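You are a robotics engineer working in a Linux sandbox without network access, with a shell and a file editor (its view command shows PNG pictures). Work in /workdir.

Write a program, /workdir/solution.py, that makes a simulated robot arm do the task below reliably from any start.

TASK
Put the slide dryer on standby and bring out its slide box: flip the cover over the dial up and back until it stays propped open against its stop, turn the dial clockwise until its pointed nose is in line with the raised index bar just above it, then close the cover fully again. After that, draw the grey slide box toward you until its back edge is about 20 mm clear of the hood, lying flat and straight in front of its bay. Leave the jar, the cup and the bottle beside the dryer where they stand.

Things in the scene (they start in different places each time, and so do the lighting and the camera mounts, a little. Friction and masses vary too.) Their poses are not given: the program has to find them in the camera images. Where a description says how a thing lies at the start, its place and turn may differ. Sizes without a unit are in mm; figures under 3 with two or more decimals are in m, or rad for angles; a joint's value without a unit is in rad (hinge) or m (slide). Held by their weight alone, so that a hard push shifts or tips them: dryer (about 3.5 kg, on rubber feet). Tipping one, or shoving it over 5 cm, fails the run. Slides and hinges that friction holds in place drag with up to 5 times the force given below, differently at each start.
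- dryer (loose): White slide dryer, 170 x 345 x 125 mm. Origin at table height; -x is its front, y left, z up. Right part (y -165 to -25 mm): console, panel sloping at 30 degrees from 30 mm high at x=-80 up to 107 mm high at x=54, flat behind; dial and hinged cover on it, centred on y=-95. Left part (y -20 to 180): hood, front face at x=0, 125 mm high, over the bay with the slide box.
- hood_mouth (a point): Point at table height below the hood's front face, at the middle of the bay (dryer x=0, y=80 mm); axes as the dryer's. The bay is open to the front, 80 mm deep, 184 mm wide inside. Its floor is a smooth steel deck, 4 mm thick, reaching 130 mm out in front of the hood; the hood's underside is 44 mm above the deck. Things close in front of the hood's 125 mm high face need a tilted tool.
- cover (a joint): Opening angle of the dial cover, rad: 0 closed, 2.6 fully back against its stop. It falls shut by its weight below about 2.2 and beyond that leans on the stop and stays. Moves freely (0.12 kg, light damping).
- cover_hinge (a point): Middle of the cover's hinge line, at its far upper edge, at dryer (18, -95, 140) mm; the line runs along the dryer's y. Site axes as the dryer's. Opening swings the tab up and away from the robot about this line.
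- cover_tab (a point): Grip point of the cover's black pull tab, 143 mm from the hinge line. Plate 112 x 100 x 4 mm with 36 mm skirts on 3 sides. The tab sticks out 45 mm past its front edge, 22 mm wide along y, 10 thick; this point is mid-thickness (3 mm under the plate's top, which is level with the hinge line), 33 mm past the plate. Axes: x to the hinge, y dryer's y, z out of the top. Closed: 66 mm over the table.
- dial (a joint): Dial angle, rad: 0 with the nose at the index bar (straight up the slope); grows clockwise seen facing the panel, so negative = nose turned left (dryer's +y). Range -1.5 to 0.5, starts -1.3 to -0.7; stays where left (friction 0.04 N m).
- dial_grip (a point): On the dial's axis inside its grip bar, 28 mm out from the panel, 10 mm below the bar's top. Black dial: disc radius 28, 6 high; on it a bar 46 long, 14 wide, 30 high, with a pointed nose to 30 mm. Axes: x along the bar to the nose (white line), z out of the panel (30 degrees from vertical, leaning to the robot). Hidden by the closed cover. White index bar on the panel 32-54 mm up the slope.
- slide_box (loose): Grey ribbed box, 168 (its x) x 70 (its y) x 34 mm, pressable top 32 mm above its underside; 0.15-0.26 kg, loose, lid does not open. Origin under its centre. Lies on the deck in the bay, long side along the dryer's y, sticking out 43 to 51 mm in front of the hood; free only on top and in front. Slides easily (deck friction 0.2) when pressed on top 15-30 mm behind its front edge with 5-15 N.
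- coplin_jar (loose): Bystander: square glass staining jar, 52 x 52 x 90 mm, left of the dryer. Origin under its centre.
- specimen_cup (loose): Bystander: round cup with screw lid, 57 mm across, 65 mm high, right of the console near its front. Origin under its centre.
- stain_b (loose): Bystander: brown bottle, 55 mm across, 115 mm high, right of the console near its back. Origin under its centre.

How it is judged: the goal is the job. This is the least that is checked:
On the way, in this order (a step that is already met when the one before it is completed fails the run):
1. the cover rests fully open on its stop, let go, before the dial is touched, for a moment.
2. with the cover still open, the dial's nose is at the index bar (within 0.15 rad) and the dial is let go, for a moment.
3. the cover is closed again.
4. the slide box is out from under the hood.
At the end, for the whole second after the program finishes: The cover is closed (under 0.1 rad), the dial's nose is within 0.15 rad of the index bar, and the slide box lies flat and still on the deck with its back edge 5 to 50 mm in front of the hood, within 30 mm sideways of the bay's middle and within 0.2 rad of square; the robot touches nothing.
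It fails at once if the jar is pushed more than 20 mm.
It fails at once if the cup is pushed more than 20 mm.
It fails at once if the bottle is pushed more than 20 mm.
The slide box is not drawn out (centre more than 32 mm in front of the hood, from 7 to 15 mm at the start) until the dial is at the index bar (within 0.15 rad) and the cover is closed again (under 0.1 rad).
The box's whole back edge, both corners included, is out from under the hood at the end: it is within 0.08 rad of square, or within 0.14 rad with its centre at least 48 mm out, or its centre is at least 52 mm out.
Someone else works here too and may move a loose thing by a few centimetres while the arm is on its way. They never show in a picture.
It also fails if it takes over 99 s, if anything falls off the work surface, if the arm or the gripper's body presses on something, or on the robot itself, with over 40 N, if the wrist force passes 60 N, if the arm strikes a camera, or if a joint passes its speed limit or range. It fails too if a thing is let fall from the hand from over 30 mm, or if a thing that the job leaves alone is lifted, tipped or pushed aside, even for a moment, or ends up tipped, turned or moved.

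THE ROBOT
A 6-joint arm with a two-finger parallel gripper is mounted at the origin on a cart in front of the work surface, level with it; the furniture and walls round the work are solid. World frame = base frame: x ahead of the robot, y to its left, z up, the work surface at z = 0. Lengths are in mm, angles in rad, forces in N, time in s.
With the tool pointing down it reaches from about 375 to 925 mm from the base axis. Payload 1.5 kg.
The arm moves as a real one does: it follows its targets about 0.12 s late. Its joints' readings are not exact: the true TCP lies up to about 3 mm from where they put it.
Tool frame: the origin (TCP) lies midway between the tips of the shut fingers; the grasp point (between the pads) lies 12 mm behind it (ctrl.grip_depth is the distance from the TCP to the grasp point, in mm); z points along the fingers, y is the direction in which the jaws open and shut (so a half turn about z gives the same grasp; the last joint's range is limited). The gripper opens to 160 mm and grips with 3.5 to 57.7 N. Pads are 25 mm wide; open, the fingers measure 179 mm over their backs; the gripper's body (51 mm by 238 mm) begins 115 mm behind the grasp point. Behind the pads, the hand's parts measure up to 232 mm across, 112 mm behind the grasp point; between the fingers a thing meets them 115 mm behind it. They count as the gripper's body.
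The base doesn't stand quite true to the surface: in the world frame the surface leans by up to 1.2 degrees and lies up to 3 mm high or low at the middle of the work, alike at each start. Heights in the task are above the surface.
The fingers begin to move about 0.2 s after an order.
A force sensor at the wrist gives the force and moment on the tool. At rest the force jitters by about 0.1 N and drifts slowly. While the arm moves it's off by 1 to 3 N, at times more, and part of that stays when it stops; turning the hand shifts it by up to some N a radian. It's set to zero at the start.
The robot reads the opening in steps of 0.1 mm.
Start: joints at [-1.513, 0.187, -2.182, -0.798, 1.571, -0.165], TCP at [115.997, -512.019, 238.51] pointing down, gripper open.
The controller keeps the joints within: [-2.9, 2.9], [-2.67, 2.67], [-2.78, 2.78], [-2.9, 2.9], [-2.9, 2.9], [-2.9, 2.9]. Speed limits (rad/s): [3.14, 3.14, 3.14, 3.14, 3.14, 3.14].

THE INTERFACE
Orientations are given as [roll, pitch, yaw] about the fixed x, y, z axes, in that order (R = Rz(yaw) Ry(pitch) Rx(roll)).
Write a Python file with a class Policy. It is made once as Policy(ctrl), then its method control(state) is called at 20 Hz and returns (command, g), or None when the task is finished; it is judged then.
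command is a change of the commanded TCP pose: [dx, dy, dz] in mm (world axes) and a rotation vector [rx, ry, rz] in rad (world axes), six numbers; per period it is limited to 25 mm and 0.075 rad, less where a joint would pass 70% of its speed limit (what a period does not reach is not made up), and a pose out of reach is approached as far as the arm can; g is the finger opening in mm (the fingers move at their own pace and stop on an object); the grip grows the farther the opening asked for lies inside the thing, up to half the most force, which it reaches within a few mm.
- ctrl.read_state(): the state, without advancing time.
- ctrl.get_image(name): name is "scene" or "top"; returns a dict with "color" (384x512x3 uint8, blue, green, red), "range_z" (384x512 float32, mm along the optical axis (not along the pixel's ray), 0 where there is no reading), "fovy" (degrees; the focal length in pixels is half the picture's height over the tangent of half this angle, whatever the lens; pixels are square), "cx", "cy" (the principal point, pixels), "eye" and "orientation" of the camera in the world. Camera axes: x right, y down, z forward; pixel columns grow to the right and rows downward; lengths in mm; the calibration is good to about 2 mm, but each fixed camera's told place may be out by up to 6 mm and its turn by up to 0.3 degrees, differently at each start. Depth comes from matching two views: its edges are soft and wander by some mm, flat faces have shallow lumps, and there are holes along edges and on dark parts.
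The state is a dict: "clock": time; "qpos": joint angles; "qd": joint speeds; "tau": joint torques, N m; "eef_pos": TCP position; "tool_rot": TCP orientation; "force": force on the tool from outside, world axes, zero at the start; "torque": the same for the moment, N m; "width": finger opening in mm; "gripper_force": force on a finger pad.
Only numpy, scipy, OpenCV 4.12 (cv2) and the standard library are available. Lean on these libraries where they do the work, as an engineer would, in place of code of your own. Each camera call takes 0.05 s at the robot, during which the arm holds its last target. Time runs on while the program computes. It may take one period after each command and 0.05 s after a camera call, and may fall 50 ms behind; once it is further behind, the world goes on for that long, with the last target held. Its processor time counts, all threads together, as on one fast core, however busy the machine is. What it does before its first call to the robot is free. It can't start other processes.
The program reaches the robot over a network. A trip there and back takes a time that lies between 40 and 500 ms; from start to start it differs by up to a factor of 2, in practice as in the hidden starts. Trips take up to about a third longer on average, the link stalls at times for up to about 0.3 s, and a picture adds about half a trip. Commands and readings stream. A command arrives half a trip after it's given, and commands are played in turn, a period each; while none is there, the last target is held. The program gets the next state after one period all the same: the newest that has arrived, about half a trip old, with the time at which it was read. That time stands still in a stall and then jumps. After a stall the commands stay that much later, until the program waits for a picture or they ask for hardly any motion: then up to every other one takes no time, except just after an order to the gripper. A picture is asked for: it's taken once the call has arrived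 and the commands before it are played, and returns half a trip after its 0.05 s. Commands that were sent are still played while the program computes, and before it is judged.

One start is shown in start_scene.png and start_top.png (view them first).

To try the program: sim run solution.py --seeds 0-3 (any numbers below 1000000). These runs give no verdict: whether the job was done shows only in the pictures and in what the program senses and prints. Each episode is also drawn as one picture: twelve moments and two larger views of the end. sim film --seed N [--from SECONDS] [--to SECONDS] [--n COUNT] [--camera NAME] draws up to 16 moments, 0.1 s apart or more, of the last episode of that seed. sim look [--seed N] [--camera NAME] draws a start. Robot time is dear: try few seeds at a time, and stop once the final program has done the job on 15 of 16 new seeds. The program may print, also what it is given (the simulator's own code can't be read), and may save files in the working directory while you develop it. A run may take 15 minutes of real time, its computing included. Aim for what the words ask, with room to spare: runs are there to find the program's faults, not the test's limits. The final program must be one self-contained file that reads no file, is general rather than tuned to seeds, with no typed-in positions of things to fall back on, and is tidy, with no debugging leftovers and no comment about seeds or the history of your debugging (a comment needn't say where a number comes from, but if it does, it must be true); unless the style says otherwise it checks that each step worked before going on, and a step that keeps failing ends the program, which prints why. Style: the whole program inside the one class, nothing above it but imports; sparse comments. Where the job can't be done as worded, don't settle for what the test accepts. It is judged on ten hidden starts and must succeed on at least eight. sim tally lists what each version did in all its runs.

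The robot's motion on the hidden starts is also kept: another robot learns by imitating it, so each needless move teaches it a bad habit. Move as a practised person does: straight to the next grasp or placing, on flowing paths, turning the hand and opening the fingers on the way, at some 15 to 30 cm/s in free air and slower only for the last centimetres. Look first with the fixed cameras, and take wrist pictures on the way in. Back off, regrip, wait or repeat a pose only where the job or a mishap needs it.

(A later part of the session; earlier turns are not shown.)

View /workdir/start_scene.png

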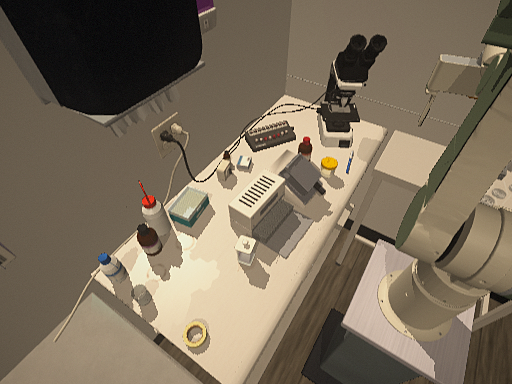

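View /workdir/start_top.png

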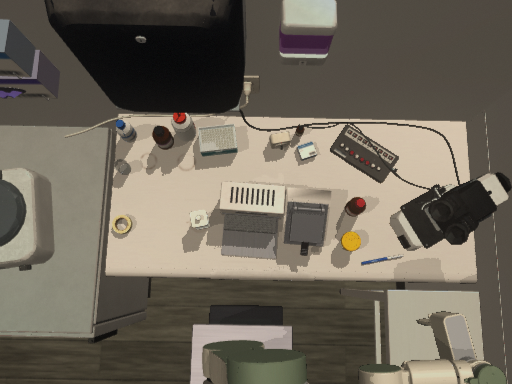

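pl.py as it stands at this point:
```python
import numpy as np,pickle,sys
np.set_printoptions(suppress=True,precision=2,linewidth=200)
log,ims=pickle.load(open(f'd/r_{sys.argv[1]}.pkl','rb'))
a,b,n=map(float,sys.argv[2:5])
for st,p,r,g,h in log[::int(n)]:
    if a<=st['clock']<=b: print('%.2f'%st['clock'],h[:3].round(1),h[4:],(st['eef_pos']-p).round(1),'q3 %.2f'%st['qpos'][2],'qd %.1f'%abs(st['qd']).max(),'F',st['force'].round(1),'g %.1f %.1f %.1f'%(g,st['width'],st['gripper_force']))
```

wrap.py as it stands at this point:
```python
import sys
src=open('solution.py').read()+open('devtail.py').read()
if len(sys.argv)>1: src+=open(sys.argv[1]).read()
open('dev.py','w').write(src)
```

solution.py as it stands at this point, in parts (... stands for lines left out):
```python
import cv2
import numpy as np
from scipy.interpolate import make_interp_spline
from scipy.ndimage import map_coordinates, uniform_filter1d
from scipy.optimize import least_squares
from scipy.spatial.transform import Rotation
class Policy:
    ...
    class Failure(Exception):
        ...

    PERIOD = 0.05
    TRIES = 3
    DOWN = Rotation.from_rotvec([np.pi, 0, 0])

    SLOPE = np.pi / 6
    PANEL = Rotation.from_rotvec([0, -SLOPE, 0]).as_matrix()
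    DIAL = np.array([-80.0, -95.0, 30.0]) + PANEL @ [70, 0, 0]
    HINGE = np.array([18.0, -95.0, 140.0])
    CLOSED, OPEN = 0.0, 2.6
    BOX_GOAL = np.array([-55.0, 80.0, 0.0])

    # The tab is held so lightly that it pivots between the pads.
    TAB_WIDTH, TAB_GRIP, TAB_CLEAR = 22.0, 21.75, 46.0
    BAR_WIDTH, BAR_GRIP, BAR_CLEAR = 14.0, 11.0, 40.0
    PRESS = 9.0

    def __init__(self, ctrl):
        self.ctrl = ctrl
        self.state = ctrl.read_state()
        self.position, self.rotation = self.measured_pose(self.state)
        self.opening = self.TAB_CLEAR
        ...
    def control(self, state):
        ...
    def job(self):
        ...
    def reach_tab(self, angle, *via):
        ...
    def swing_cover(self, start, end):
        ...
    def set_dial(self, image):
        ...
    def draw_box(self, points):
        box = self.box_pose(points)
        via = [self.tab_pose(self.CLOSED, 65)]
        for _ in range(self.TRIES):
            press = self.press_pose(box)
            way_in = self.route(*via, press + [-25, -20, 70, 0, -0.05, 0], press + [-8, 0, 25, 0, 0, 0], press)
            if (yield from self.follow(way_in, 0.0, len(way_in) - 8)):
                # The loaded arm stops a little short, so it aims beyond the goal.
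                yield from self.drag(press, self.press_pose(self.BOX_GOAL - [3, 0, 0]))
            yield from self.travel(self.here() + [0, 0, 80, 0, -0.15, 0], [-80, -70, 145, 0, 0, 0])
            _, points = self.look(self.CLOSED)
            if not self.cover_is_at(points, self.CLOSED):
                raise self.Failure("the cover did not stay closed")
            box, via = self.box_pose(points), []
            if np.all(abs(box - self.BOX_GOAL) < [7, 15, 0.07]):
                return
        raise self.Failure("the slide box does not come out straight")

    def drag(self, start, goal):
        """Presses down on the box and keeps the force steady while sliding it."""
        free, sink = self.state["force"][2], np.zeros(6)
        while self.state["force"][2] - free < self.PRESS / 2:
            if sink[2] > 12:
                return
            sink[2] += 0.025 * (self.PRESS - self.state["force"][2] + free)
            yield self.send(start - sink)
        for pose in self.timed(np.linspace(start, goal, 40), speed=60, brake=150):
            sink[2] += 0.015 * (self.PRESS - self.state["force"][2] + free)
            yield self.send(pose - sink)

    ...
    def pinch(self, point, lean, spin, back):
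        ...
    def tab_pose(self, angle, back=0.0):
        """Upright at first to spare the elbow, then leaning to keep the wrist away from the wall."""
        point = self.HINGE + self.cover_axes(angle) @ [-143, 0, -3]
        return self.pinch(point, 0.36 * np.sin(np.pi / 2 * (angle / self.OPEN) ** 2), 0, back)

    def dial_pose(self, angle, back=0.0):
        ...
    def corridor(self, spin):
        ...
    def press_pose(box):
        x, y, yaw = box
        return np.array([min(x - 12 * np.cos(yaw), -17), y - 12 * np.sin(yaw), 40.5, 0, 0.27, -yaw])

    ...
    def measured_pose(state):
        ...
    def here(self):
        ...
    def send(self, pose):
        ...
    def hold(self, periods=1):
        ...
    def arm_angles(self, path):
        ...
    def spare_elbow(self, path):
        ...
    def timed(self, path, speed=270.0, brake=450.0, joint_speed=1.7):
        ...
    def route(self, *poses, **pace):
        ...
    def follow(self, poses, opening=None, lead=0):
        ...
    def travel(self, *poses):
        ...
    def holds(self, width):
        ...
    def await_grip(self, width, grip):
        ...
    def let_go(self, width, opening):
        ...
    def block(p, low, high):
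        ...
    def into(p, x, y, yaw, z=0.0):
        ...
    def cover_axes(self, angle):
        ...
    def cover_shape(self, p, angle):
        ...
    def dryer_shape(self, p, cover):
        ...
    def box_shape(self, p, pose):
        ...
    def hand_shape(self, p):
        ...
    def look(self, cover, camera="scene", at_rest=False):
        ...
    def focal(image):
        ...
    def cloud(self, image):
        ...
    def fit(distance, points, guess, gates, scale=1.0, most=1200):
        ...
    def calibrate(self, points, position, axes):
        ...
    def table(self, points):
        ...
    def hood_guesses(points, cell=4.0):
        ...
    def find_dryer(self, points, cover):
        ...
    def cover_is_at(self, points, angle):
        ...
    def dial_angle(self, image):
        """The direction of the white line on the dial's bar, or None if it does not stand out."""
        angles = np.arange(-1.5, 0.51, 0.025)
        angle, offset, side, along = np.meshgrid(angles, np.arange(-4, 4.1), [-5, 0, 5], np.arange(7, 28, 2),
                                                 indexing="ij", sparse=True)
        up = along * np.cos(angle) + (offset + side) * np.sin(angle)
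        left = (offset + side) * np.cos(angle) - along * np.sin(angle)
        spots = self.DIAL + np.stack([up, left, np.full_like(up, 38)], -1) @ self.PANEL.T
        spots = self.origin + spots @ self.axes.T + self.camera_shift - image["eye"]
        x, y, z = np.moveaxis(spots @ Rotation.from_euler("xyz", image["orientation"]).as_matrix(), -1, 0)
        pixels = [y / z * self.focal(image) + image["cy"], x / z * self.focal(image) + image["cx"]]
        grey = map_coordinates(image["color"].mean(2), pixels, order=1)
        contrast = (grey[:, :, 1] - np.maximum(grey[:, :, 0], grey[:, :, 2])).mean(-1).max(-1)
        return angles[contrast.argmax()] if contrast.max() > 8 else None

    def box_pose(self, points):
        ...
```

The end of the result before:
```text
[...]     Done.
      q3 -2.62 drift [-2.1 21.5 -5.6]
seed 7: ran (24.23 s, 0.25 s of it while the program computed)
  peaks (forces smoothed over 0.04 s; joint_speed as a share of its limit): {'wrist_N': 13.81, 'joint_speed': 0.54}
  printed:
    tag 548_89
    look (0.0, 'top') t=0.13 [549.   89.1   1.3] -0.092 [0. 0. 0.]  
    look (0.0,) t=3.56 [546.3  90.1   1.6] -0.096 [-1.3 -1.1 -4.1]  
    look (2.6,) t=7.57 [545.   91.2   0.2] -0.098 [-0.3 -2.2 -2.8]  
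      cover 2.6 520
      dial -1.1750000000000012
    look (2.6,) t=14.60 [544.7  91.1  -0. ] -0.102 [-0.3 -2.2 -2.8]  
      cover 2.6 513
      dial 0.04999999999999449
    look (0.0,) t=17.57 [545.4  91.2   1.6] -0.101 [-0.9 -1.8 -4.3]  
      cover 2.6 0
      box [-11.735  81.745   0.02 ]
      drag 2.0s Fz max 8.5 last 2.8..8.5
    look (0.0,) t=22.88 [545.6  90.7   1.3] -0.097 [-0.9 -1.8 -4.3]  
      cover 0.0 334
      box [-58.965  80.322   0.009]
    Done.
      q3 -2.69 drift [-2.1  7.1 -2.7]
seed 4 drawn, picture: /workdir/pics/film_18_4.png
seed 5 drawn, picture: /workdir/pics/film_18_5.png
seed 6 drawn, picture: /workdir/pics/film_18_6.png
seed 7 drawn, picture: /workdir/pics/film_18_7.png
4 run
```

```bash
cd /workdir; python pl.py 548_89 3.3 23 2
```

View /workdir/pics/film_18_7.png

```text
3.69 [-100.6 -101.5  123.6] [ 0.02 -0.  ] [ 0.2 -0.5  1.5] q3 -2.57 qd 0.0 F [-0.9  0.2 -0.1] g 46.0 46.0 0.0
3.79 [-101.9  -99.4  117.1] [ 0.01 -0.  ] [ 1.1 -2.9  7.8] q3 -2.57 qd 0.0 F [-0.9 -0.1 -0.4] g 46.0 46.0 0.0
3.89 [-103.5  -96.5  103.7] [ 0. -0.] [ 2.9 -6.1 20.9] q3 -2.57 qd 0.1 F [-0.6  0.3  0.6] g 46.0 46.0 0.0
3.99 [-104.2  -95.2   86.9] [ 0. -0.] [ 3.6 -6.6 34. ] q3 -2.57 qd 0.2 F [ 0.2 -0.   0.9] g 46.0 46.0 0.0
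4.09 [-104.3  -95.    72.9] [0. 0.] [ 3.  -4.  37.8] q3 -2.57 qd 0.5 F [-0.8  0.3  0.3] g 46.0 46.0 0.0
4.18 [-104.3  -95.    62.9] [0. 0.] [ 2.  -1.9 33.4] q3 -2.58 qd 0.7 F [-0.4 -0.3  0.7] g 46.0 46.0 0.0
4.28 [-104.3  -95.    56.8] [0. 0.] [ 0.2 -0.8 22.3] q3 -2.58 qd 0.6 F [-0.4  0.2 -0.7] g 21.8 46.0 0.0
4.39 [-104.3  -95.    54.6] [0. 0.] [-0.8 -0.4 10.6] q3 -2.59 qd 0.5 F [-0.6  0.3 -0.8] g 21.8 46.0 0.0
4.47 [-104.3  -95.    54.4] [0. 0.] [-0.9 -0.3  3.7] q3 -2.59 qd 0.3 F [ 0.   0.4 -1. ] g 21.8 46.0 0.0
4.58 [-104.3  -95.    54.4] [0. 0.] [-0.9 -0.2 -0.8] q3 -2.59 qd 0.1 F [-0.9  0.4 -0.8] g 21.8 40.5 0.0
4.68 [-104.3  -95.    54.4] [0. 0.] [-0.4 -0.1 -0.8] q3 -2.59 qd 0.0 F [-0.2  0.5 -0.2] g 21.8 25.3 0.0
4.78 [-104.3  -95.    54.4] [0. 0.] [-0.1  0.1 -0.4] q3 -2.59 qd 0.0 F [-0.1  0.5 -0.4] g 21.8 22.1 0.3
4.89 [-106.   -95.    57.3] [0. 0.] [ 1.4  0.1 -3.2] q3 -2.59 qd 0.0 F [ 0.1  0.7 -0.2] g 21.8 21.9 9.1
4.99 [-110.8  -95.    66.7] [0. 0.] [  6.1  -0.3 -12.6] q3 -2.59 qd 0.0 F [ 0.3  0.8 -0.1] g 21.8 21.9 9.2
5.08 [-117.3  -95.    83.1] [0. 0.] [ 11.7  -0.6 -28. ] q3 -2.59 qd 0.1 F [ 1.6  1.1 -1.4] g 21.8 21.9 9.1
5.18 [-122.4  -95.   103.1] [0.01 0.  ] [ 13.2  -0.5 -42.2] q3 -2.60 qd 0.4 F [ 3.  -0.8 -1.8] g 21.8 21.9 8.9
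5.28 [-124.4  -95.   123.7] [0.02 0.  ] [  9.1  -0.  -50.1] q3 -2.62 qd 0.7 F [ 2. -1. -2.] g 21.8 21.9 8.9
5.38 [-123.5  -95.   144.2] [0.04 0.  ] [  1.8   0.7 -52.3] q3 -2.64 qd 0.9 F [ 1.7 -0.9 -2.1] g 21.8 21.9 9.0
5.48 [-119.6  -95.   164.3] [0.05 0.  ] [ -6.    1.4 -51.6] q3 -2.64 qd 0.9 F [ 0.5 -0.7 -2.2] g 21.8 21.9 9.1
5.58 [-112.9  -95.   183.4] [0.07 0.  ] [-13.6   2.  -49.7] q3 -2.64 qd 0.9 F [ 2.1 -0.9 -2.6] g 21.8 21.9 9.2
5.69 [-103.7  -95.   201.3] [0.1 0. ] [-20.5   2.7 -45.5] q3 -2.63 qd 0.8 F [ 2.1 -1.5 -3. ] g 21.8 21.9 9.4
5.78 [-92.2 -95.  217.7] [0.12 0.  ] [-28.1   3.4 -45.5] q3 -2.61 qd 0.7 F [ 0.7 -1.3 -2.4] g 21.8 21.9 9.4
5.89 [-78.6 -95.  232.2] [0.15 0.  ] [-33.1   3.8 -38.7] q3 -2.58 qd 0.5 F [ 0.2 -0.9 -2.3] g 21.8 21.9 9.3
5.98 [-63.3 -95.  244.6] [0.18 0.  ] [-39.5   4.4 -35.9] q3 -2.55 qd 0.3 F [-1.9 -1.3 -1.1] g 21.8 21.9 9.2
6.08 [-46.5 -95.  254.9] [0.21 0.  ] [-45.2   4.9 -32.4] q3 -2.53 qd 0.3 F [-6.2  0.3  2.2] g 21.8 21.9 9.2
6.19 [-28.6 -95.  262.8] [0.24 0.  ] [-45.7   4.8 -24.2] q3 -2.49 qd 0.3 F [-5.6  0.9  3.8] g 21.8 21.9 8.8
6.28 [ -9.7 -95.  268.4] [0.27 0.  ] [-49.6   5.2 -18.9] q3 -2.46 qd 0.3 F [-6.5  0.6  4.7] g 21.8 21.9 8.6
6.39 [  9.9 -95.  271.3] [0.3 0. ] [-47.6   4.9 -10.6] q3 -2.43 qd 0.3 F [-4.1  1.3  5.9] g 21.8 21.9 8.3
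6.49 [ 29.8 -95.  271.7] [0.32 0.  ] [-47.9   4.9  -4.1] q3 -2.40 qd 0.3 F [-3.7  2.1  7.1] g 21.8 21.9 8.2
6.59 [ 48.  -95.  269.6] [0.34 0.  ] [-46.5   4.8   2.1] q3 -2.37 qd 0.4 F [-2.5  1.2  6.7] g 21.8 21.9 8.2
6.69 [ 62.9 -95.  266.1] [0.35 0.  ] [-41.3   4.2   7.1] q3 -2.33 qd 0.5 F [-1.8  1.5  6.3] g 21.8 21.9 8.2
6.78 [ 74.2 -95.  262.3] [0.36 0.  ] [-34.9   3.7  10. ] q3 -2.31 qd 0.5 F [-0.6  1.   7. ] g 21.8 21.9 8.2
6.89 [ 82.1 -95.  259. ] [0.36 0.  ] [-24.7   2.7   9.9] q3 -2.27 qd 0.4 F [0.7 1.6 6.6] g 21.8 21.9 8.3
6.99 [ 86.9 -95.  256.7] [0.36 0.  ] [-16.6   2.    8.1] q3 -2.25 qd 0.3 F [1.2 1.2 6.9] g 21.8 21.9 8.4
7.09 [ 88.7 -95.  255.8] [0.36 0.  ] [-9.   1.4  5.1] q3 -2.23 qd 0.2 F [1.7 1.6 6. ] g 46.0 21.9 8.5
7.18 [ 88.7 -95.  255.8] [0.36 0.  ] [-3.4  0.9  2.3] q3 -2.21 qd 0.1 F [2.1 1.3 6. ] g 46.0 21.9 8.6
7.28 [ 88.7 -95.  255.8] [0.36 0.  ] [-0.1  0.7  0.5] q3 -2.21 qd 0.1 F [2.4 1.4 5.7] g 46.0 21.9 8.6
7.39 [ 89.8 -95.6 257.7] [ 0.36 -0.  ] [-1.3 -0.  -3.2] q3 -2.21 qd 0.1 F [-1.5  0.3 -2.1] g 40.0 28.8 0.0
7.74 [ 88.1 -95.5 261.6] [ 0.36 -0.  ] [ 0.6 -0.1 -5.8] q3 -2.21 qd 0.0 F [-0.5  0.4 -0.4] g 40.0 46.0 0.0
7.84 [ 83.1 -95.3 272. ] [ 0.36 -0.  ] [  5.5  -0.7 -15.5] q3 -2.21 qd 0.0 F [-0.3  0.2 -0.4] g 40.0 46.0 0.0
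7.93 [ 69.6 -95.1 283.5] [ 0.35 -0.02] [ 17.7  -1.9 -25.7] q3 -2.21 qd 0.2 F [-0.4  0.3 -1.4] g 40.0 45.2 0.0
8.03 [ 46.7 -95.  288.2] [ 0.34 -0.06] [ 37.4  -3.7 -23.1] q3 -2.21 qd 0.4 F [ 0.3 -0.4 -1.1] g 40.0 40.7 0.0
8.14 [ 23.2 -95.  286.2] [ 0.32 -0.13] [51.3 -4.4 -6.9] q3 -2.22 qd 0.6 F [0.7 0.7 0.5] g 40.0 40.1 0.0
8.23 [  5.7 -95.  276.5] [ 0.31 -0.24] [52.3 -4.4 11.7] q3 -2.25 qd 0.6 F [0.3 0.1 0.8] g 40.0 40.0 0.0
8.33 [ -4.6 -95.  261.8] [ 0.3  -0.36] [40.8 -3.4 28.8] q3 -2.30 qd 0.7 F [-0.5  0.4 -0.3] g 40.0 40.0 0.0
8.43 [ -9.9 -95.  245.1] [ 0.3  -0.49] [26.  -1.8 40.9] q3 -2.35 qd 1.1 F [-2.1  0.6  1. ] g 40.0 40.0 0.0
8.53 [-12.8 -95.  227.5] [ 0.3  -0.62] [14.9 -0.9 46.5] q3 -2.39 qd 1.2 F [-2.   0.4  0.5] g 40.0 40.0 0.0
8.63 [-15.8 -95.  209.3] [ 0.31 -0.75] [10.4 -0.5 49. ] q3 -2.43 qd 1.3 F [-0.5  0.1  0.4] g 40.0 40.0 0.0
8.74 [-19.9 -95.  190.9] [ 0.33 -0.86] [10.3 -0.7 48.3] q3 -2.46 qd 1.3 F [-0.6 -0.  -0.7] g 40.0 40.0 0.0
8.84 [-24.4 -95.  174.6] [ 0.35 -0.95] [12.7 -1.1 46.9] q3 -2.50 qd 1.2 F [-0.4 -0.4  0. ] g 40.0 40.0 0.0
8.94 [-28.8 -95.  161.6] [ 0.38 -1.01] [14.3 -1.3 41.8] q3 -2.53 qd 1.5 F [-0.9 -0.2  0.3] g 40.0 40.0 0.0
9.04 [-33.2 -95.  150.7] [ 0.41 -1.06] [14.4 -1.3 34.4] q3 -2.57 qd 1.6 F [-0.6  0.1 -0.5] g 40.0 40.0 0.0
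9.14 [-37.2 -95.  140.4] [ 0.44 -1.09] [14.  -1.3 29.3] q3 -2.61 qd 1.7 F [ 0.1 -0.1 -0.7] g 40.0 40.0 0.0
9.23 [-40.4 -95.  129.4] [ 0.47 -1.12] [13.6 -1.4 29.2] q3 -2.64 qd 1.7 F [-0.9  0.2 -1.2] g 40.0 40.0 0.0
9.33 [-42.1 -95.  117.1] [ 0.5  -1.15] [11.5 -1.3 30.9] q3 -2.66 qd 1.7 F [-0.7 -0.3 -0.3] g 40.0 40.0 0.0
9.44 [-40. -95. 103.] [ 0.52 -1.17] [ 5.7 -0.8 33.1] q3 -2.68 qd 1.6 F [-1.5 -0.6 -0.1] g 40.0 40.0 0.0
9.54 [-34.6 -95.   91.4] [ 0.52 -1.18] [-2.3 -0.1 32.1] q3 -2.68 qd 1.3 F [-0.7  0.4 -0. ] g 40.0 40.0 0.0
9.64 [-30.3 -95.   83.9] [ 0.52 -1.18] [-7.9  0.6 24.1] q3 -2.67 qd 0.8 F [-1.9  0.5  0.2] g 40.0 40.0 0.0
9.74 [-28.1 -95.   80.1] [ 0.52 -1.18] [-7.   0.3 13.4] q3 -2.64 qd 0.4 F [-1.5 -0.1 -1.7] g 11.0 40.0 0.0
9.83 [-27.6 -95.   79.3] [ 0.52 -1.18] [-2.5 -0.4  7.3] q3 -2.61 qd 0.2 F [-0.7 -0.2 -1.6] g 11.0 40.0 0.0
9.94 [-27.6 -95.   79.3] [ 0.52 -1.18] [ 0.7 -0.4  3.7] q3 -2.60 qd 0.1 F [-0.6 -0.1 -0.5] g 11.0 40.0 0.0
10.03 [-27.6 -95.   79.3] [ 0.52 -1.18] [ 1.  -0.3  1.8] q3 -2.59 qd 0.0 F [-1.  -0.1 -0.5] g 11.0 34.4 0.0
10.14 [-27.6 -95.   79.3] [ 0.52 -1.18] [ 0.8 -0.3  1.3] q3 -2.59 qd 0.1 F [ 2.8  0.2 -2. ] g 11.0 16.2 3.6
10.24 [-27.6 -95.   79.3] [ 0.52 -1.16] [ 1.4 -0.8  1.9] q3 -2.59 qd 0.0 F [ 7.7 -2.5  0.2] g 11.0 13.9 28.8
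10.34 [-27.6 -95.   79.3] [ 0.52 -1.11] [ 1.4 -0.8  1.8] q3 -2.59 qd 0.0 F [ 6.9 -2.2  0.6] g 11.0 13.9 28.8
10.44 [-27.6 -95.   79.3] [ 0.52 -1.01] [ 1.4 -0.8  1.9] q3 -2.59 qd 0.2 F [ 6.9 -2.2  0.5] g 11.0 13.9 28.8
10.54 [-27.6 -95.   79.3] [ 0.52 -0.88] [ 1.4 -0.8  1.8] q3 -2.59 qd 0.6 F [ 6.9 -2.6  1.1] g 11.0 13.9 28.8
10.64 [-27.6 -95.   79.3] [ 0.52 -0.75] [ 1.4 -0.8  1.8] q3 -2.59 qd 1.0 F [ 6.5 -2.2  1.4] g 11.0 13.9 28.8
10.74 [-27.6 -95.   79.3] [ 0.52 -0.62] [ 1.4 -0.8  1.8] q3 -2.59 qd 1.2 F [ 6.3 -2.   0.9] g 11.0 13.9 28.8
10.83 [-27.6 -95.   79.3] [ 0.52 -0.49] [ 1.4 -0.8  1.8] q3 -2.59 qd 1.3 F [ 6.4 -1.7  1.7] g 11.0 13.9 28.8
10.93 [-27.6 -95.   79.3] [ 0.52 -0.36] [ 1.4 -0.7  1.8] q3 -2.59 qd 1.3 F [ 6.4 -1.6  0.8] g 11.0 13.9 28.8
11.04 [-27.6 -95.   79.3] [ 0.52 -0.24] [ 1.3 -0.7  1.8] q3 -2.59 qd 1.3 F [ 5.9 -1.3  1.1] g 11.0 13.9 28.8
11.13 [-27.6 -95.   79.3] [ 0.52 -0.14] [ 1.3 -0.7  1.8] q3 -2.59 qd 1.3 F [ 5.5 -1.5  0.8] g 11.0 13.9 28.8
11.24 [-27.6 -95.   79.3] [ 0.52 -0.06] [ 1.3 -0.6  1.8] q3 -2.59 qd 1.2 F [ 5.4 -2.   1.7] g 11.0 13.9 28.8
11.34 [-27.6 -95.   79.3] [ 0.52 -0.02] [ 1.3 -0.6  1.7] q3 -2.59 qd 1.0 F [ 5.8 -2.   1.7] g 11.0 13.9 28.8
11.37 [-27.6 -95.   79.3] [ 0.52 -0.  ] [ 1.3 -0.6  1.7] q3 -2.59 qd 0.9 F [ 5.3 -1.6  1.1] g 11.0 13.9 28.8
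11.37 [-27.6 -95.   79.3] [0.52 0.  ] [ 1.3 -0.6  1.7] q3 -2.59 qd 0.9 F [ 5.3 -1.6  1.1] g 46.0 13.9 28.8
11.63 [-27.6 -95.   79.3] [0.52 0.  ] [ 1.3 -0.6  1.7] q3 -2.59 qd 0.1 F [ 5.5 -2.3  1.7] g 46.0 13.9 28.8
11.74 [-27.6 -95.   79.3] [0.52 0.  ] [ 1.3 -0.6  1.7] q3 -2.59 qd 0.1 F [ 5.3 -2.3  1.6] g 46.0 13.9 28.8
11.84 [-27.6 -95.   79.3] [0.52 0.  ] [ 1.3 -0.6  1.7] q3 -2.59 qd 0.2 F [ 5.4 -2.1  1.4] g 46.0 13.9 28.8
11.93 [-27.6 -95.   79.3] [0.52 0.  ] [ 1.3 -0.6  1.7] q3 -2.59 qd 0.1 F [ 5.6 -1.9  1.5] g 46.0 13.9 28.8
12.03 [-27.6 -95.   79.3] [0.52 0.  ] [ 1.3 -0.6  1.7] q3 -2.59 qd 0.0 F [ 5.3 -1.9  1.3] g 46.0 13.9 28.8
12.14 [-27.8 -95.   79.6] [0.52 0.  ] [0.4 0.2 0.1] q3 -2.59 qd 0.0 F [-0.7  0.6 -0.5] g 46.0 22.0 0.0
12.24 [-30.  -95.   83.4] [0.52 0.  ] [ 2.3 -0.1 -4.1] q3 -2.59 qd 0.0 F [-0.1  0.1 -0.6] g 46.0 40.0 0.0
12.33 [-35.9 -95.   93.8] [0.52 0.  ] [  7.8  -0.3 -14.8] q3 -2.59 qd 0.0 F [-0.1  0.3 -0.2] g 46.0 45.1 0.0
12.43 [-41.4 -95.  111. ] [0.51 0.  ] [ 12.8  -0.4 -32.3] q3 -2.59 qd 0.0 F [-0.8  0.3 -0.1] g 46.0 45.9 0.0
12.53 [-40.8 -95.  127.5] [0.48 0.  ] [ 11.9  -0.2 -48.9] q3 -2.59 qd 0.0 F [-0.5  0.1 -0.1] g 46.0 46.0 0.0
12.63 [-37.5 -95.  139.6] [0.44 0.  ] [  7.6   0.6 -61.1] q3 -2.60 qd 0.1 F [-0.1  0.6 -0.8] g 46.0 46.0 0.0
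12.73 [-33.4 -95.  150.1] [0.41 0.  ] [  0.6   1.2 -67.6] q3 -2.61 qd 0.2 F [-0.2  0.3 -1.4] g 46.0 46.0 0.0
12.84 [-29. -95. 161.] [0.38 0.  ] [-10.5   2.1 -66.8] q3 -2.65 qd 0.5 F [-1.4  0.9 -0.4] g 46.0 46.0 0.0
12.94 [-24.5 -95.  174.2] [0.35 0.  ] [-20.3   3.1 -65.6] q3 -2.68 qd 1.2 F [-2.5  0.4 -0.9] g 46.0 46.0 0.0
13.03 [-19.9 -95.  190.8] [0.33 0.  ] [-23.7   2.8 -65.9] q3 -2.69 qd 1.6 F [-1.1  0.2  0.3] g 46.0 46.0 0.0
13.14 [-15.3 -95.  212.6] [0.31 0.  ] [-24.9   3.  -72. ] q3 -2.69 qd 1.7 F [-1.4  0.4  0.2] g 46.0 46.0 0.0
13.23 [-10.9 -95.  238.5] [0.3 0. ] [-26.1   3.3 -87.8] q3 -2.67 qd 1.7 F [-1.1  0.7 -0.5] g 46.0 46.0 0.0
13.33 [ -3.  -95.  263.7] [0.3 0. ] [ -30.5    4.  -102.3] q3 -2.64 qd 1.7 F [-0.4 -0.5 -0.8] g 46.0 46.0 0.0
13.43 [ 14.5 -95.  282.2] [0.32 0.  ] [ -44.2    5.5 -107.9] q3 -2.60 qd 1.7 F [-0.4 -0.4 -0.9] g 46.0 46.0 0.0
13.54 [ 38.5 -95.  288.3] [0.33 0.  ] [-63.7   7.3 -95.9] q3 -2.56 qd 1.7 F [-0.3 -0.4 -2.4] g 46.0 46.0 0.0
13.63 [ 60.2 -95.  286.5] [0.35 0.  ] [-81.2   8.7 -73.8] q3 -2.52 qd 1.5 F [-0.6 -0.1 -0.8] g 46.0 46.0 0.0
13.74 [ 75.9 -95.  279.7] [0.36 0.  ] [-91.    9.3 -38.5] q3 -2.47 qd 1.2 F [-0.7 -0.6 -0.6] g 46.0 46.0 0.0
13.83 [ 83.5 -95.  269.3] [0.36 0.  ] [-89.6   8.8  -5.1] q3 -2.42 qd 0.9 F [-2.1  0.   0.7] g 46.0 46.0 0.0
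13.94 [ 86.7 -95.  260.9] [0.36 0.  ] [-72.1   6.6  23.6] q3 -2.35 qd 0.6 F [-1.3  0.5  1.7] g 21.8 46.0 0.0
14.03 [ 88.3 -95.  256.7] [0.36 0.  ] [-54.3   4.4  32.9] q3 -2.30 qd 0.5 F [-0.7  0.2  1.6] g 21.8 46.0 0.0
14.13 [ 88.7 -95.  255.8] [0.36 0.  ] [-33.3   2.1  28.1] q3 -2.26 qd 0.5 F [-0.3  0.   0.2] g 21.8 46.0 0.0
14.66 [ 89.4 -94.6 256. ] [ 0.36 -0.  ] [-2.1  0.  -0.7] q3 -2.21 qd 0.0 F [-0.9  0.4 -0.4] g 21.8 23.5 0.0
14.76 [ 87.8 -95.  256.3] [0.36 0.  ] [ 0.2  0.5 -0.4] q3 -2.21 qd 0.0 F [-1.5  0.6 -0.2] g 21.8 22.0 4.7
14.86 [ 81.6 -95.  259.2] [0.36 0.  ] [ 6.4 -0.1 -3.5] q3 -2.21 qd 0.0 F [-4.2  0.5  1.9] g 21.8 21.9 8.7
14.96 [ 68.4 -95.  264.3] [0.35 0.  ] [19.5 -1.4 -8.8] q3 -2.21 qd 0.0 F [-2.6  0.6  0.8] g 21.8 21.9 9.0
15.06 [ 49.5 -95.  269.2] [0.34 0.  ] [ 35.   -3.  -12.3] q3 -2.22 qd 0.2 F [ 1.9  0.2 -0.8] g 21.8 21.9 9.0
15.16 [ 29.4 -95.  271.7] [0.32 0.  ] [ 44.7  -4.1 -10.5] q3 -2.24 qd 0.4 F [ 2.  -0.1 -0.1] g 21.8 21.9 8.7
15.22 [  9.4 -95.  271.3] [0.29 0.  ] [55.4 -5.3 -7.1] q3 -2.26 qd 0.5 F [ 1.7 -0.6 -0.2] g 21.8 21.9 8.6
15.36 [-10.2 -95.  268.2] [0.27 0.  ] [47.6 -4.8  2. ] q3 -2.31 qd 0.5 F [-1.1 -1.4 -2.6] g 21.8 21.9 8.6
15.46 [-29.1 -95.  262.7] [0.24 0.  ] [52.7 -5.6  8.8] q3 -2.34 qd 0.4 F [ 1.8 -0.7 -1.8] g 21.8 21.9 8.5
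15.54 [-47.  -95.  254.6] [0.21 0.  ] [56.1 -6.2 16.5] q3 -2.36 qd 0.4 F [-0.  -1.5 -1. ] g 21.8 21.9 8.8
15.66 [-63.8 -95.  244.3] [0.18 0.  ] [50.5 -5.9 23.9] q3 -2.39 qd 0.4 F [-0.6 -2.7 -0.5] g 21.8 21.9 9.3
15.76 [-79.  -95.  231.8] [0.15 0.  ] [47.6 -5.9 31.4] q3 -2.42 qd 0.3 F [-0.2 -2.5  0.7] g 21.8 21.9 9.5
15.86 [-92.6 -95.  217.2] [0.12 0.  ] [44.6 -5.9 38.7] q3 -2.45 qd 0.3 F [-4.1 -2.3  8.7] g 21.8 21.9 9.6
15.96 [-104.   -95.   200.9] [0.1 0. ] [40.1 -5.7 44.6] q3 -2.48 qd 0.3 F [-8.2 -2.8 12.1] g 21.8 22.0 10.2
16.05 [-113.2  -95.   182.9] [0.07 0.  ] [34.3 -5.3 49.8] q3 -2.51 qd 0.3 F [-8.2 -2.8  8.9] g 21.8 22.0 10.6
16.15 [-119.8  -95.   163.7] [0.05 0.  ] [26.7 -4.7 53.5] q3 -2.54 qd 0.3 F [-6.6 -2.6  6.1] g 21.8 22.0 10.9
16.26 [-123.6  -95.   143.6] [0.04 0.  ] [18.1 -3.9 55.4] q3 -2.57 qd 0.4 F [-6.4 -2.8  3.7] g 21.8 22.0 10.8
16.36 [-124.4  -95.   123.1] [0.02 0.  ] [10.1 -3.2 57.7] q3 -2.60 qd 0.6 F [-6.8 -3.3  2.2] g 21.8 22.0 10.8
16.45 [-122.4  -95.   103.3] [0.01 0.  ] [ 2.3 -2.5 59.6] q3 -2.62 qd 0.7 F [-6.3 -3.6  2.4] g 21.8 22.0 10.7
16.56 [-118.5  -95.    86.6] [0.01 0.  ] [-5.5 -1.6 54.2] q3 -2.64 qd 0.9 F [-6.1 -2.5  1.8] g 21.8 22.0 10.6
16.65 [-113.9  -95.    73.6] [0. 0.] [-10.7  -1.   48.1] q3 -2.65 qd 0.9 F [-5.7 -1.3  0.9] g 21.8 22.0 10.6
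16.75 [-109.7  -95.    64.2] [0. 0.] [-13.1  -0.6  37.6] q3 -2.64 qd 0.8 F [-2.9 -2.  -1. ] g 21.8 22.0 10.6
16.85 [-106.5  -95.    58.2] [0. 0.] [-12.6  -0.4  26.7] q3 -2.64 qd 0.7 F [-2.5 -2.2 -0.6] g 21.8 22.0 10.4
16.96 [-104.7  -95.    55. ] [0. 0.] [-9.6 -0.5 15.8] q3 -2.62 qd 0.5 F [-2.7 -1.7 -0.6] g 46.0 22.0 10.2
17.05 [-104.3  -95.    54.4] [0. 0.] [-6.3 -0.7  7.9] q3 -2.61 qd 0.3 F [-2.5 -1.3 -1.2] g 46.0 22.0 10.0
17.16 [-104.3  -95.    54.4] [0. 0.] [-3.2 -0.9  1.7] q3 -2.60 qd 0.2 F [-3.2 -2.1 -0.9] g 46.0 22.0 10.0
17.26 [-104.3  -95.    54.4] [0. 0.] [-1.8 -0.9 -0.7] q3 -2.60 qd 0.0 F [-3.9 -2.4 -1.7] g 46.0 22.0 9.9
17.36 [-105.   -95.2   53.2] [-0.  0.] [0.8 0.6 0. ] q3 -2.59 qd 0.1 F [0.3 0.5 0.7] g 46.0 30.2 0.0
17.72 [-105.   -95.2   57.7] [-0.  0.] [ 0.7  0.1 -4.4] q3 -2.59 qd 0.0 F [-0.4  0.1 -0.3] g 46.0 46.0 0.0
17.82 [-104.8  -95.2   69.9] [-0.  0.] [ -0.4   0.4 -17. ] q3 -2.59 qd 0.1 F [-0.1  0.2 -0.6] g 46.0 46.0 0.0
17.92 [-104.   -93.3   89.5] [ 0. -0.] [ -3.1  -0.9 -35.8] q3 -2.59 qd 0.2 F [-0.3  0.8 -1.1] g 46.0 46.0 0.0
18.02 [-98.9 -79.3 107. ] [ 0.02 -0.  ] [-10.9 -13.9 -46.3] q3 -2.59 qd 0.6 F [ 0.   0.1 -0.5] g 0.0 46.0 0.0
18.12 [-90.6 -56.1 113.9] [ 0.05 -0.  ] [-22.1 -35.7 -38. ] q3 -2.59 qd 0.8 F [-1.3 -0.6 -1.9] g 0.0 46.0 0.0
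18.23 [-81.9 -31.9 115.3] [ 0.09 -0.01] [-25.7 -52.1 -15.9] q3 -2.58 qd 0.6 F [-0.1 -1.8  1.7] g 0.0 46.0 0.0
18.32 [-73.3  -7.6 114.2] [ 0.12 -0.01] [-26.6 -59.1  -1.6] q3 -2.57 qd 0.5 F [-0.9 -0.6  1.8] g 0.0 40.5 0.0
18.43 [-64.4  16.4 111.7] [ 0.16 -0.01] [-27.7 -57.3   4.5] q3 -2.56 qd 0.6 F [-0.7 -0.   1.1] g 0.0 20.7 0.0
18.52 [-55.3  40.  106.9] [ 0.19 -0.02] [-29.  -56.5   8.1] q3 -2.55 qd 0.6 F [-0.5  0.7  0.7] g 0.0 3.7 0.0
18.62 [-46.1  60.9  97.8] [ 0.23 -0.02] [-29.3 -53.3  14.7] q3 -2.53 qd 0.6 F [-0.   0.3 -0.7] g 0.0 0.5 0.0
18.72 [-38.3  73.5  82.7] [ 0.25 -0.02] [-27.6 -44.2  26.4] q3 -2.51 qd 0.6 F [-1.   0.4  0.3] g 0.0 0.5 0.0
18.82 [-32.5  79.1  67. ] [ 0.26 -0.02] [-21.  -25.8  35.4] q3 -2.47 qd 0.7 F [0.3 1.4 2. ] g 0.0 0.5 0.0
18.92 [-28.2  81.3  54.4] [ 0.27 -0.02] [-16.  -12.4  36.9] q3 -2.45 qd 0.8 F [-0.8  2.2  1.8] g 0.0 0.5 0.0
19.02 [-25.4  81.5  45.8] [ 0.27 -0.02] [-11.8  -3.5  27. ] q3 -2.42 qd 0.7 F [ 0.2  1.1 -0.7] g 0.0 0.5 0.0
19.12 [-24.   81.5  41.4] [ 0.27 -0.02] [-8.8 -0.3 16.1] q3 -2.40 qd 0.5 F [ 0.5  0.4 -1.3] g 0.0 0.5 0.0
19.22 [-23.7  81.5  40.5] [ 0.27 -0.02] [-5.8  0.2  7.1] q3 -2.38 qd 0.3 F [ 0.4 -0.2 -0.9] g 0.0 0.5 0.0
19.32 [-23.7  81.5  40. ] [ 0.27 -0.02] [-3.4  0.7  1.5] q3 -2.37 qd 0.1 F [-0.5  0.1 -1. ] g 0.0 0.5 0.0
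19.42 [-23.7  81.5  39.6] [ 0.27 -0.02] [-1.7  0.7  0.5] q3 -2.37 qd 0.0 F [-0.7  0.1 -0.6] g 0.0 0.5 0.0
19.52 [-23.7  81.5  39.2] [ 0.27 -0.02] [-0.7  0.6  1.4] q3 -2.36 qd 0.0 F [-0.8  0.3 -0.4] g 0.0 0.5 0.0
19.62 [-23.7  81.5  38.7] [ 0.27 -0.02] [-0.5  0.4  1.5] q3 -2.36 qd 0.0 F [-0.9  0.3 -0.3] g 0.0 0.5 0.0
19.73 [-23.7  81.5  38.3] [ 0.27 -0.02] [-0.5  0.2  1.2] q3 -2.36 qd 0.0 F [-0.7  0.3 -0.2] g 0.0 0.5 0.0
19.82 [-23.7  81.5  37.9] [ 0.27 -0.02] [-0.6  0.1  1. ] q3 -2.36 qd 0.0 F [-0.6  0.3 -0.2] g 0.0 0.5 0.0
19.92 [-23.7  81.5  37.4] [ 0.27 -0.02] [-0.6  0.1  0.8] q3 -2.36 qd 0.0 F [-0.8  0.4 -0.2] g 0.0 0.5 0.0
20.02 [-23.7  81.5  37.1] [ 0.27 -0.02] [-0.5  0.1  0.8] q3 -2.36 qd 0.0 F [-1.8  0.1  1.7] g 0.0 0.5 0.9
20.12 [-23.7  81.5  36.8] [ 0.27 -0.02] [-0.2  0.1  1. ] q3 -2.36 qd 0.0 F [-2.1  0.1  3.7] g 0.0 0.5 1.8
20.23 [-25.8  81.4  36.7] [ 0.27 -0.02] [ 2.1 -0.   1. ] q3 -2.36 qd 0.0 F [-2.3  0.3  6. ] g 0.0 0.5 2.9
20.32 [-31.   81.3  36.7] [ 0.27 -0.02] [ 7.6 -0.4  0.9] q3 -2.36 qd 0.0 F [-2.5 -0.   6.7] g 0.0 0.5 3.5
20.42 [-36.8  81.1  36.6] [ 0.27 -0.01] [13.3 -0.8  1. ] q3 -2.36 qd 0.1 F [-0.4  0.6  3.9] g 0.0 0.5 2.1
20.52 [-42.5  80.9  36.4] [ 0.27 -0.01] [16.2 -1.8  1.2] q3 -2.37 qd 0.2 F [ 1.1 -0.2  3.5] g 0.0 0.5 1.8
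20.62 [-48.2  80.7  36.3] [ 0.27 -0.01] [15.9 -1.8  1.2] q3 -2.39 qd 0.2 F [ 1.4 -0.6  5.4] g 0.0 0.5 2.9
20.73 [-53.9  80.5  36.2] [ 0.27 -0.01] [15.3 -1.5  1.3] q3 -2.40 qd 0.2 F [ 1.3 -0.   6.7] g 0.0 0.5 3.4
20.82 [-59.5  80.3  36.2] [ 0.27 -0.  ] [15.8 -1.5  1.3] q3 -2.42 qd 0.2 F [1.9 0.  7.2] g 0.0 0.5 3.5
20.93 [-64.1  80.2  36.2] [ 0.27 -0.  ] [14.4 -1.3  1.4] q3 -2.43 qd 0.2 F [ 1.5 -0.2  7. ] g 0.0 0.5 3.6
21.02 [-67.4  80.1  36.1] [ 0.27 -0.  ] [12.6 -1.1  1.5] q3 -2.45 qd 0.2 F [1.8 0.3 6.9] g 0.0 0.5 3.7
21.12 [-69.3  80.   36.1] [ 0.27 -0.  ] [ 9.5 -0.9  1.6] q3 -2.46 qd 0.2 F [ 1.6 -0.1  7.5] g 0.0 0.5 3.9
21.23 [-70.   80.   36.1] [0.27 0.  ] [ 6.  -0.6  1.6] q3 -2.47 qd 0.1 F [ 1.8 -0.1  7.9] g 0.0 0.5 4.0
21.32 [-70.   80.   37.6] [0.27 0.  ] [ 3.5 -0.4  0.2] q3 -2.48 qd 0.1 F [1.8 0.  8. ] g 0.0 0.5 4.1
21.43 [-70.   80.   44.4] [0.25 0.  ] [ 2.3 -0.2 -6.6] q3 -2.48 qd 0.0 F [ 1.9 -0.1  8.2] g 0.0 0.5 4.1
21.52 [-70.   80.   57.4] [0.23 0.  ] [  1.5  -0.  -19.6] q3 -2.48 qd 0.2 F [2.1 0.  7.5] g 0.0 0.5 3.9
21.62 [-70.   79.6  75.5] [0.2 0. ] [ -2.    0.9 -37.5] q3 -2.48 qd 0.6 F [-0.3 -0.1 -1.4] g 0.0 0.5 0.1
21.72 [-70.4  73.3  95.7] [0.16 0.  ] [ -3.6   7.3 -50.4] q3 -2.49 qd 1.0 F [-0.9 -0.5 -1.4] g 0.0 0.5 0.0
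21.82 [-71.6  55.9 112.4] [0.12 0.  ] [ -1.6  24.2 -50. ] q3 -2.48 qd 1.4 F [-0.9  0.1 -0.7] g 0.0 0.5 0.0
21.92 [-73.2  32.7 123.1] [0.09 0.  ] [  2.7  44.8 -41.3] q3 -2.47 qd 1.6 F [-0.5  1.8 -0.6] g 0.0 0.5 0.0
22.01 [-74.8   7.8 129.8] [0.06 0.  ] [  6.9  59.6 -28. ] q3 -2.47 qd 1.4 F [-0.5  2.3  1.2] g 0.0 0.5 0.0
22.12 [-76.4 -15.6 134.5] [0.04 0.  ] [  7.9  59.1 -14.9] q3 -2.47 qd 0.9 F [-0.5  0.3  0.1] g 0.0 0.5 0.0
22.22 [-77.7 -34.9 138.2] [0.03 0.  ] [  7.8  56.  -10.8] q3 -2.47 qd 0.7 F [-0.5  0.9  1.2] g 0.0 0.5 0.0
22.32 [-78.7 -49.9 141.1] [0.02 0.  ] [ 4.8 44.6 -8.8] q3 -2.47 qd 0.5 F [-0.3 -0.7  0.3] g 0.0 0.5 0.0
22.43 [-79.4 -60.8 143.2] [0.01 0.  ] [ 2.6 34.3 -7.4] q3 -2.48 qd 0.4 F [ 0.3 -0.9  0.3] g 0.0 0.5 0.0
22.52 [-79.8 -67.3 144.5] [0. 0.] [ 0.6 25.3 -6.1] q3 -2.48 qd 0.4 F [-0.3 -0.6  0.7] g 0.0 0.5 0.0
22.62 [-80.  -69.8 145. ] [0. 0.] [-2.  15.  -4.7] q3 -2.48 qd 0.3 F [-0.7 -0.8  0. ] g 0.0 0.5 0.0
22.71 [-80.5 -69.3 145.2] [-0.  0.] [-2.1  7.1 -2.7] q3 -2.47 qd 0.2 F [-0.1 -0.5 -0.2] g 0.0 0.5 0.0
```

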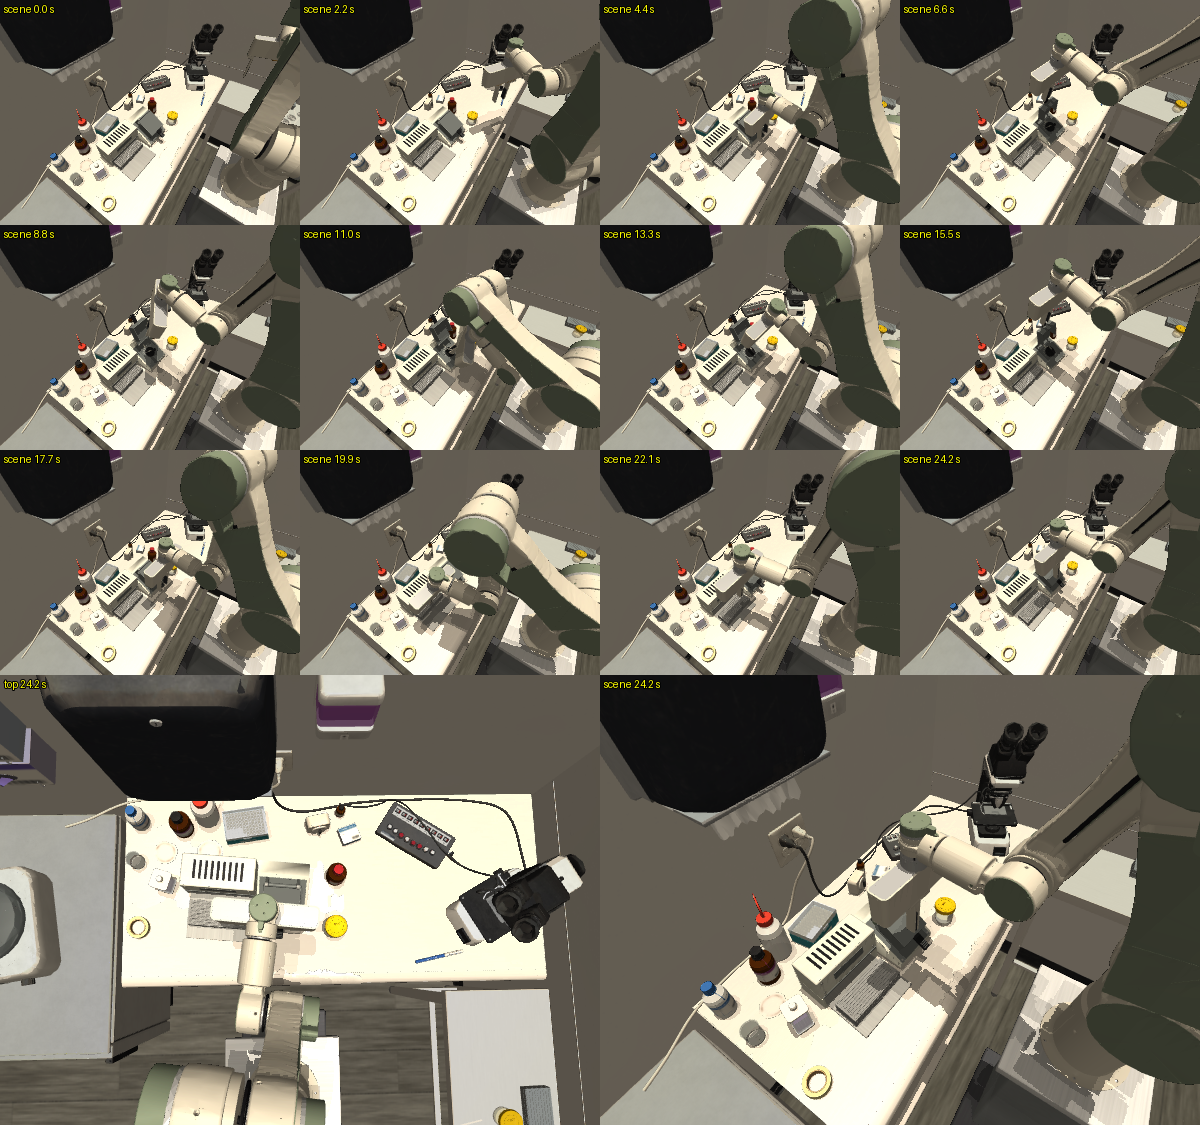

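```bash
cd /workdir; cat > mk.py <<'E'
s=open('solution.py').read()
def R(a,b):
    global s
    assert s.count(a)==1,a
    s=s.replace(a,b)
R("[70, 0, 0]","[71.5, 0, 0]")
R("np.arange(7, 28, 2)","np.arange(5, 26, 2)")
R('''                # The loaded arm stops a little short, so it aims beyond the goal.
''','')
R("self.BOX_GOAL - [3, 0, 0]","self.BOX_GOAL")
R("40.5, 0, 0.27","39.5, 0, 0.27")
R("PRESS = 9.0","PRESS = 10.5")
R("self.PRESS / 2","0.6 * self.PRESS")
R("sink[2] += 0.025","sink[2] += 0.022")
R("[-143, 0, -3]","[-146, 0, -3]")
open('solution.py','w').write(s)
E
python mk.py
cat > st.py <<'E'
import numpy as np,pickle,sys,glob,os
np.set_printoptions(suppress=True,precision=1,linewidth=200)
for f in sorted(glob.glob('d/r_*'),key=os.path.getmtime)[-int(sys.argv[1]):]:
    log,ims=pickle.load(open(f,'rb'))
    F=np.array([l[0]['force'] for l in log]); w=np.array([l[0]['width'] for l in log]); g=np.array([l[0]['gripper_force'] for l in log]); n=np.linalg.norm(F,axis=1)
    tab=np.nonzero((abs(w-22)<.6)&(g>2))[0]; k=np.diff(tab).argmax()+1
    bar=(abs(w-14)<.6)&(g>2); free=(g<.2)
    def mv(a,b):
        d=np.abs(a[1]['color'].astype(int)-b[1]['color']); return d
    print(f,'open %.1f close %.1f'%(n[tab[:k]].max(),n[tab[k:]].max()),'dial',np.median(F[bar],0),'max %.1f'%n[bar].max(),'free %.1f'%n[free].max(),'origin moves',np.array([np.linalg.norm(a[3][:2]-b[3][:2]) for a,b in zip(ims,ims[1:])]))
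E
python st.py 4; python wrap.py; sim run dev.py --seeds 8-11 | grep -v "look (2.6\|cover 2.6"; python st.py 4
```

```text
d/r_588_36.pkl open 8.5 close 16.7 dial [-3.2  0.5  4.5] max 6.8 free 3.9 origin moves [2.1 0.8 0.6 1.2 0.5]
d/r_522_67.pkl open 11.1 close 13.9 dial [ 3.6 -0.6  6.3] max 8.5 free 3.6 origin moves [3.2 0.7 0.1 1.  0.5]
d/r_561_7.pkl open 10.5 close 15.6 dial [ 3.3 -2.9  3.9] max 7.3 free 4.4 origin moves [3.1 0.5 0.4 1.  0.5]
d/r_548_89.pkl open 8.3 close 15.4 dial [ 5.8 -2.   1.1] max 9.4 free 4.6 origin moves [2.9 1.6 0.4 0.7 0.5]
seed 8: ran (23.16 s, 0.12 s of it while the program computed)
  peaks (forces smoothed over 0.04 s; joint_speed as a share of its limit): {'wrist_N': 15.29, 'joint_speed': 0.54}
  printed:
    tag 512_-42
    look (0.0, 'top') t=0.13 [512.5 -42.6   1. ] 0.084 [0. 0. 0.]  
    look (0.0,) t=3.20 [513.8 -37.1   0.8] 0.091 [ 6.2 -2.5  2. ]  
      dial -0.7000000000000028
      dial 0.0749999999999944
    look (0.0,) t=16.16 [513.2 -36.    1.1] 0.089 [ 6.6 -2.9  1.8]  
      box [-6.625 79.12  -0.002]
      drag 2.1s Fz max 11.7 last 5.0..11.7
    look (0.0,) t=21.77 [513.9 -36.1   1.2] 0.095 [ 6.6 -2.9  1.8]  
      cover 0.0 270
      box [-56.802  80.497   0.002]
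    Done.
      q3 -2.72 drift [-3.7 15.3 -4.2]
seed 9: ran (23.5 s, 0.24 s of it while the program computed)
  peaks (forces smoothed over 0.04 s; joint_speed as a share of its limit): {'wrist_N': 13.32, 'joint_speed': 0.54}
  printed:
    tag 501_-49
    look (0.0, 'top') t=0.12 [501.6 -49.2  -5. ] 0.081 [0. 0. 0.]  
    look (0.0,) t=3.05 [492.9 -49.1   1.4] 0.087 [-1.6  2.1  0.3]  
      dial -1.0500000000000016
      dial 0.0749999999999944
    look (0.0,) t=16.22 [493.5 -48.8   2.2] 0.094 [-1.8  1.2 -0.7]  
      box [-8.123 81.791  0.01 ]
      drag 2.2s Fz max 11.5 last 4.0..11.5
    look (0.0,) t=22.10 [493.2 -48.1   2.3] 0.089 [-1.8  1.2 -0.7]  
      cover 0.0 300
      box [-54.627  79.007   0.023]
    Done.
      q3 -2.78 drift [-1.5 12.6 -5.7]
seed 10: ran (23.13 s, 0.12 s of it while the program computed)
  peaks (forces smoothed over 0.04 s; joint_speed as a share of its limit): {'wrist_N': 13.56, 'joint_speed': 0.54}
  printed:
    tag 596_-28
    look (0.0, 'top') t=0.12 [596.7 -29.   -5.7] -0.121 [0. 0. 0.]  
    look (0.0,) t=3.23 [596.5 -28.9  -1.3] -0.123 [ 1.4 -0.5  0.3]  
      dial -1.200000000000001
      dial 0.09999999999999432
    look (0.0,) t=16.90 [596.7 -27.6  -1.3] -0.124 [ 1.8 -1.5  0.2]  
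      box [-9.79  77.595  0.02 ]
      drag 1.6s Fz max 9.8 last 4.3..9.8
    look (0.0,) t=21.73 [596.  -27.4  -1.1] -0.126 [ 1.8 -1.5  0.2]  
      cover 0.0 291
      box [-55.191  79.254   0.022]
    Done.
      q3 -2.51 drift [-4.5  7.4 -4.1]
seed 11: ran (22.92 s, 0.28 s of it while the program computed)
  peaks (forces smoothed over 0.04 s; joint_speed as a share of its limit): {'wrist_N': 13.22, 'joint_speed': 0.54}
  printed:
    tag 543_-27
    look (0.0, 'top') t=0.12 [543.  -27.3  -5. ] -0.156 [0. 0. 0.]  
    look (0.0,) t=3.16 [550.7 -23.7   0.1] -0.158 [-2.2 -3.3 -0.3]  
      dial -0.6750000000000029
      dial 0.09999999999999432
    look (0.0,) t=16.38 [550.1 -23.7  -0.4] -0.166 [-1.7 -3.8  0.2]  
      box [-13.41   83.124  -0.009]
      drag 1.7s Fz max 9.5 last 4.8..9.5
    look (0.0,) t=21.52 [550.2 -23.5  -0.8] -0.166 [-1.7 -3.8  0.2]  
      cover 0.0 306
      box [-55.95   76.553   0.007]
    Done.
      q3 -2.67 drift [-0.1 15.8 -5. ]
seed 8 drawn, picture: /workdir/pics/film_22_8.png
seed 9 drawn, picture: /workdir/pics/film_22_9.png
seed 10 drawn, picture: /workdir/pics/film_22_10.png
seed 11 drawn, picture: /workdir/pics/film_22_11.png
4 run
d/r_596_-28.pkl open 10.8 close 14.5 dial [ 7.6 -5.8  0.8] max 12.3 free 4.6 origin moves [0.2 2.5 0.7 0.8 0.7]
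d/r_543_-27.pkl open 5.4 close 13.8 dial [-2.3  3.2  6. ] max 7.7 free 2.6 origin moves [8.5 2.  0.5 1.4 0.2]
d/r_512_-42.pkl open 9.6 close 14.9 dial [-5.3  5.1  2.7] max 12.1 free 3.7 origin moves [5.7 0.6 0.5 1.7 0.6]
d/r_501_-49.pkl open 8.7 close 13.3 dial [ 4.  -3.8  1.2] max 6.4 free 6.8 origin moves [8.7 1.5 0.3 1.3 0.7]
```

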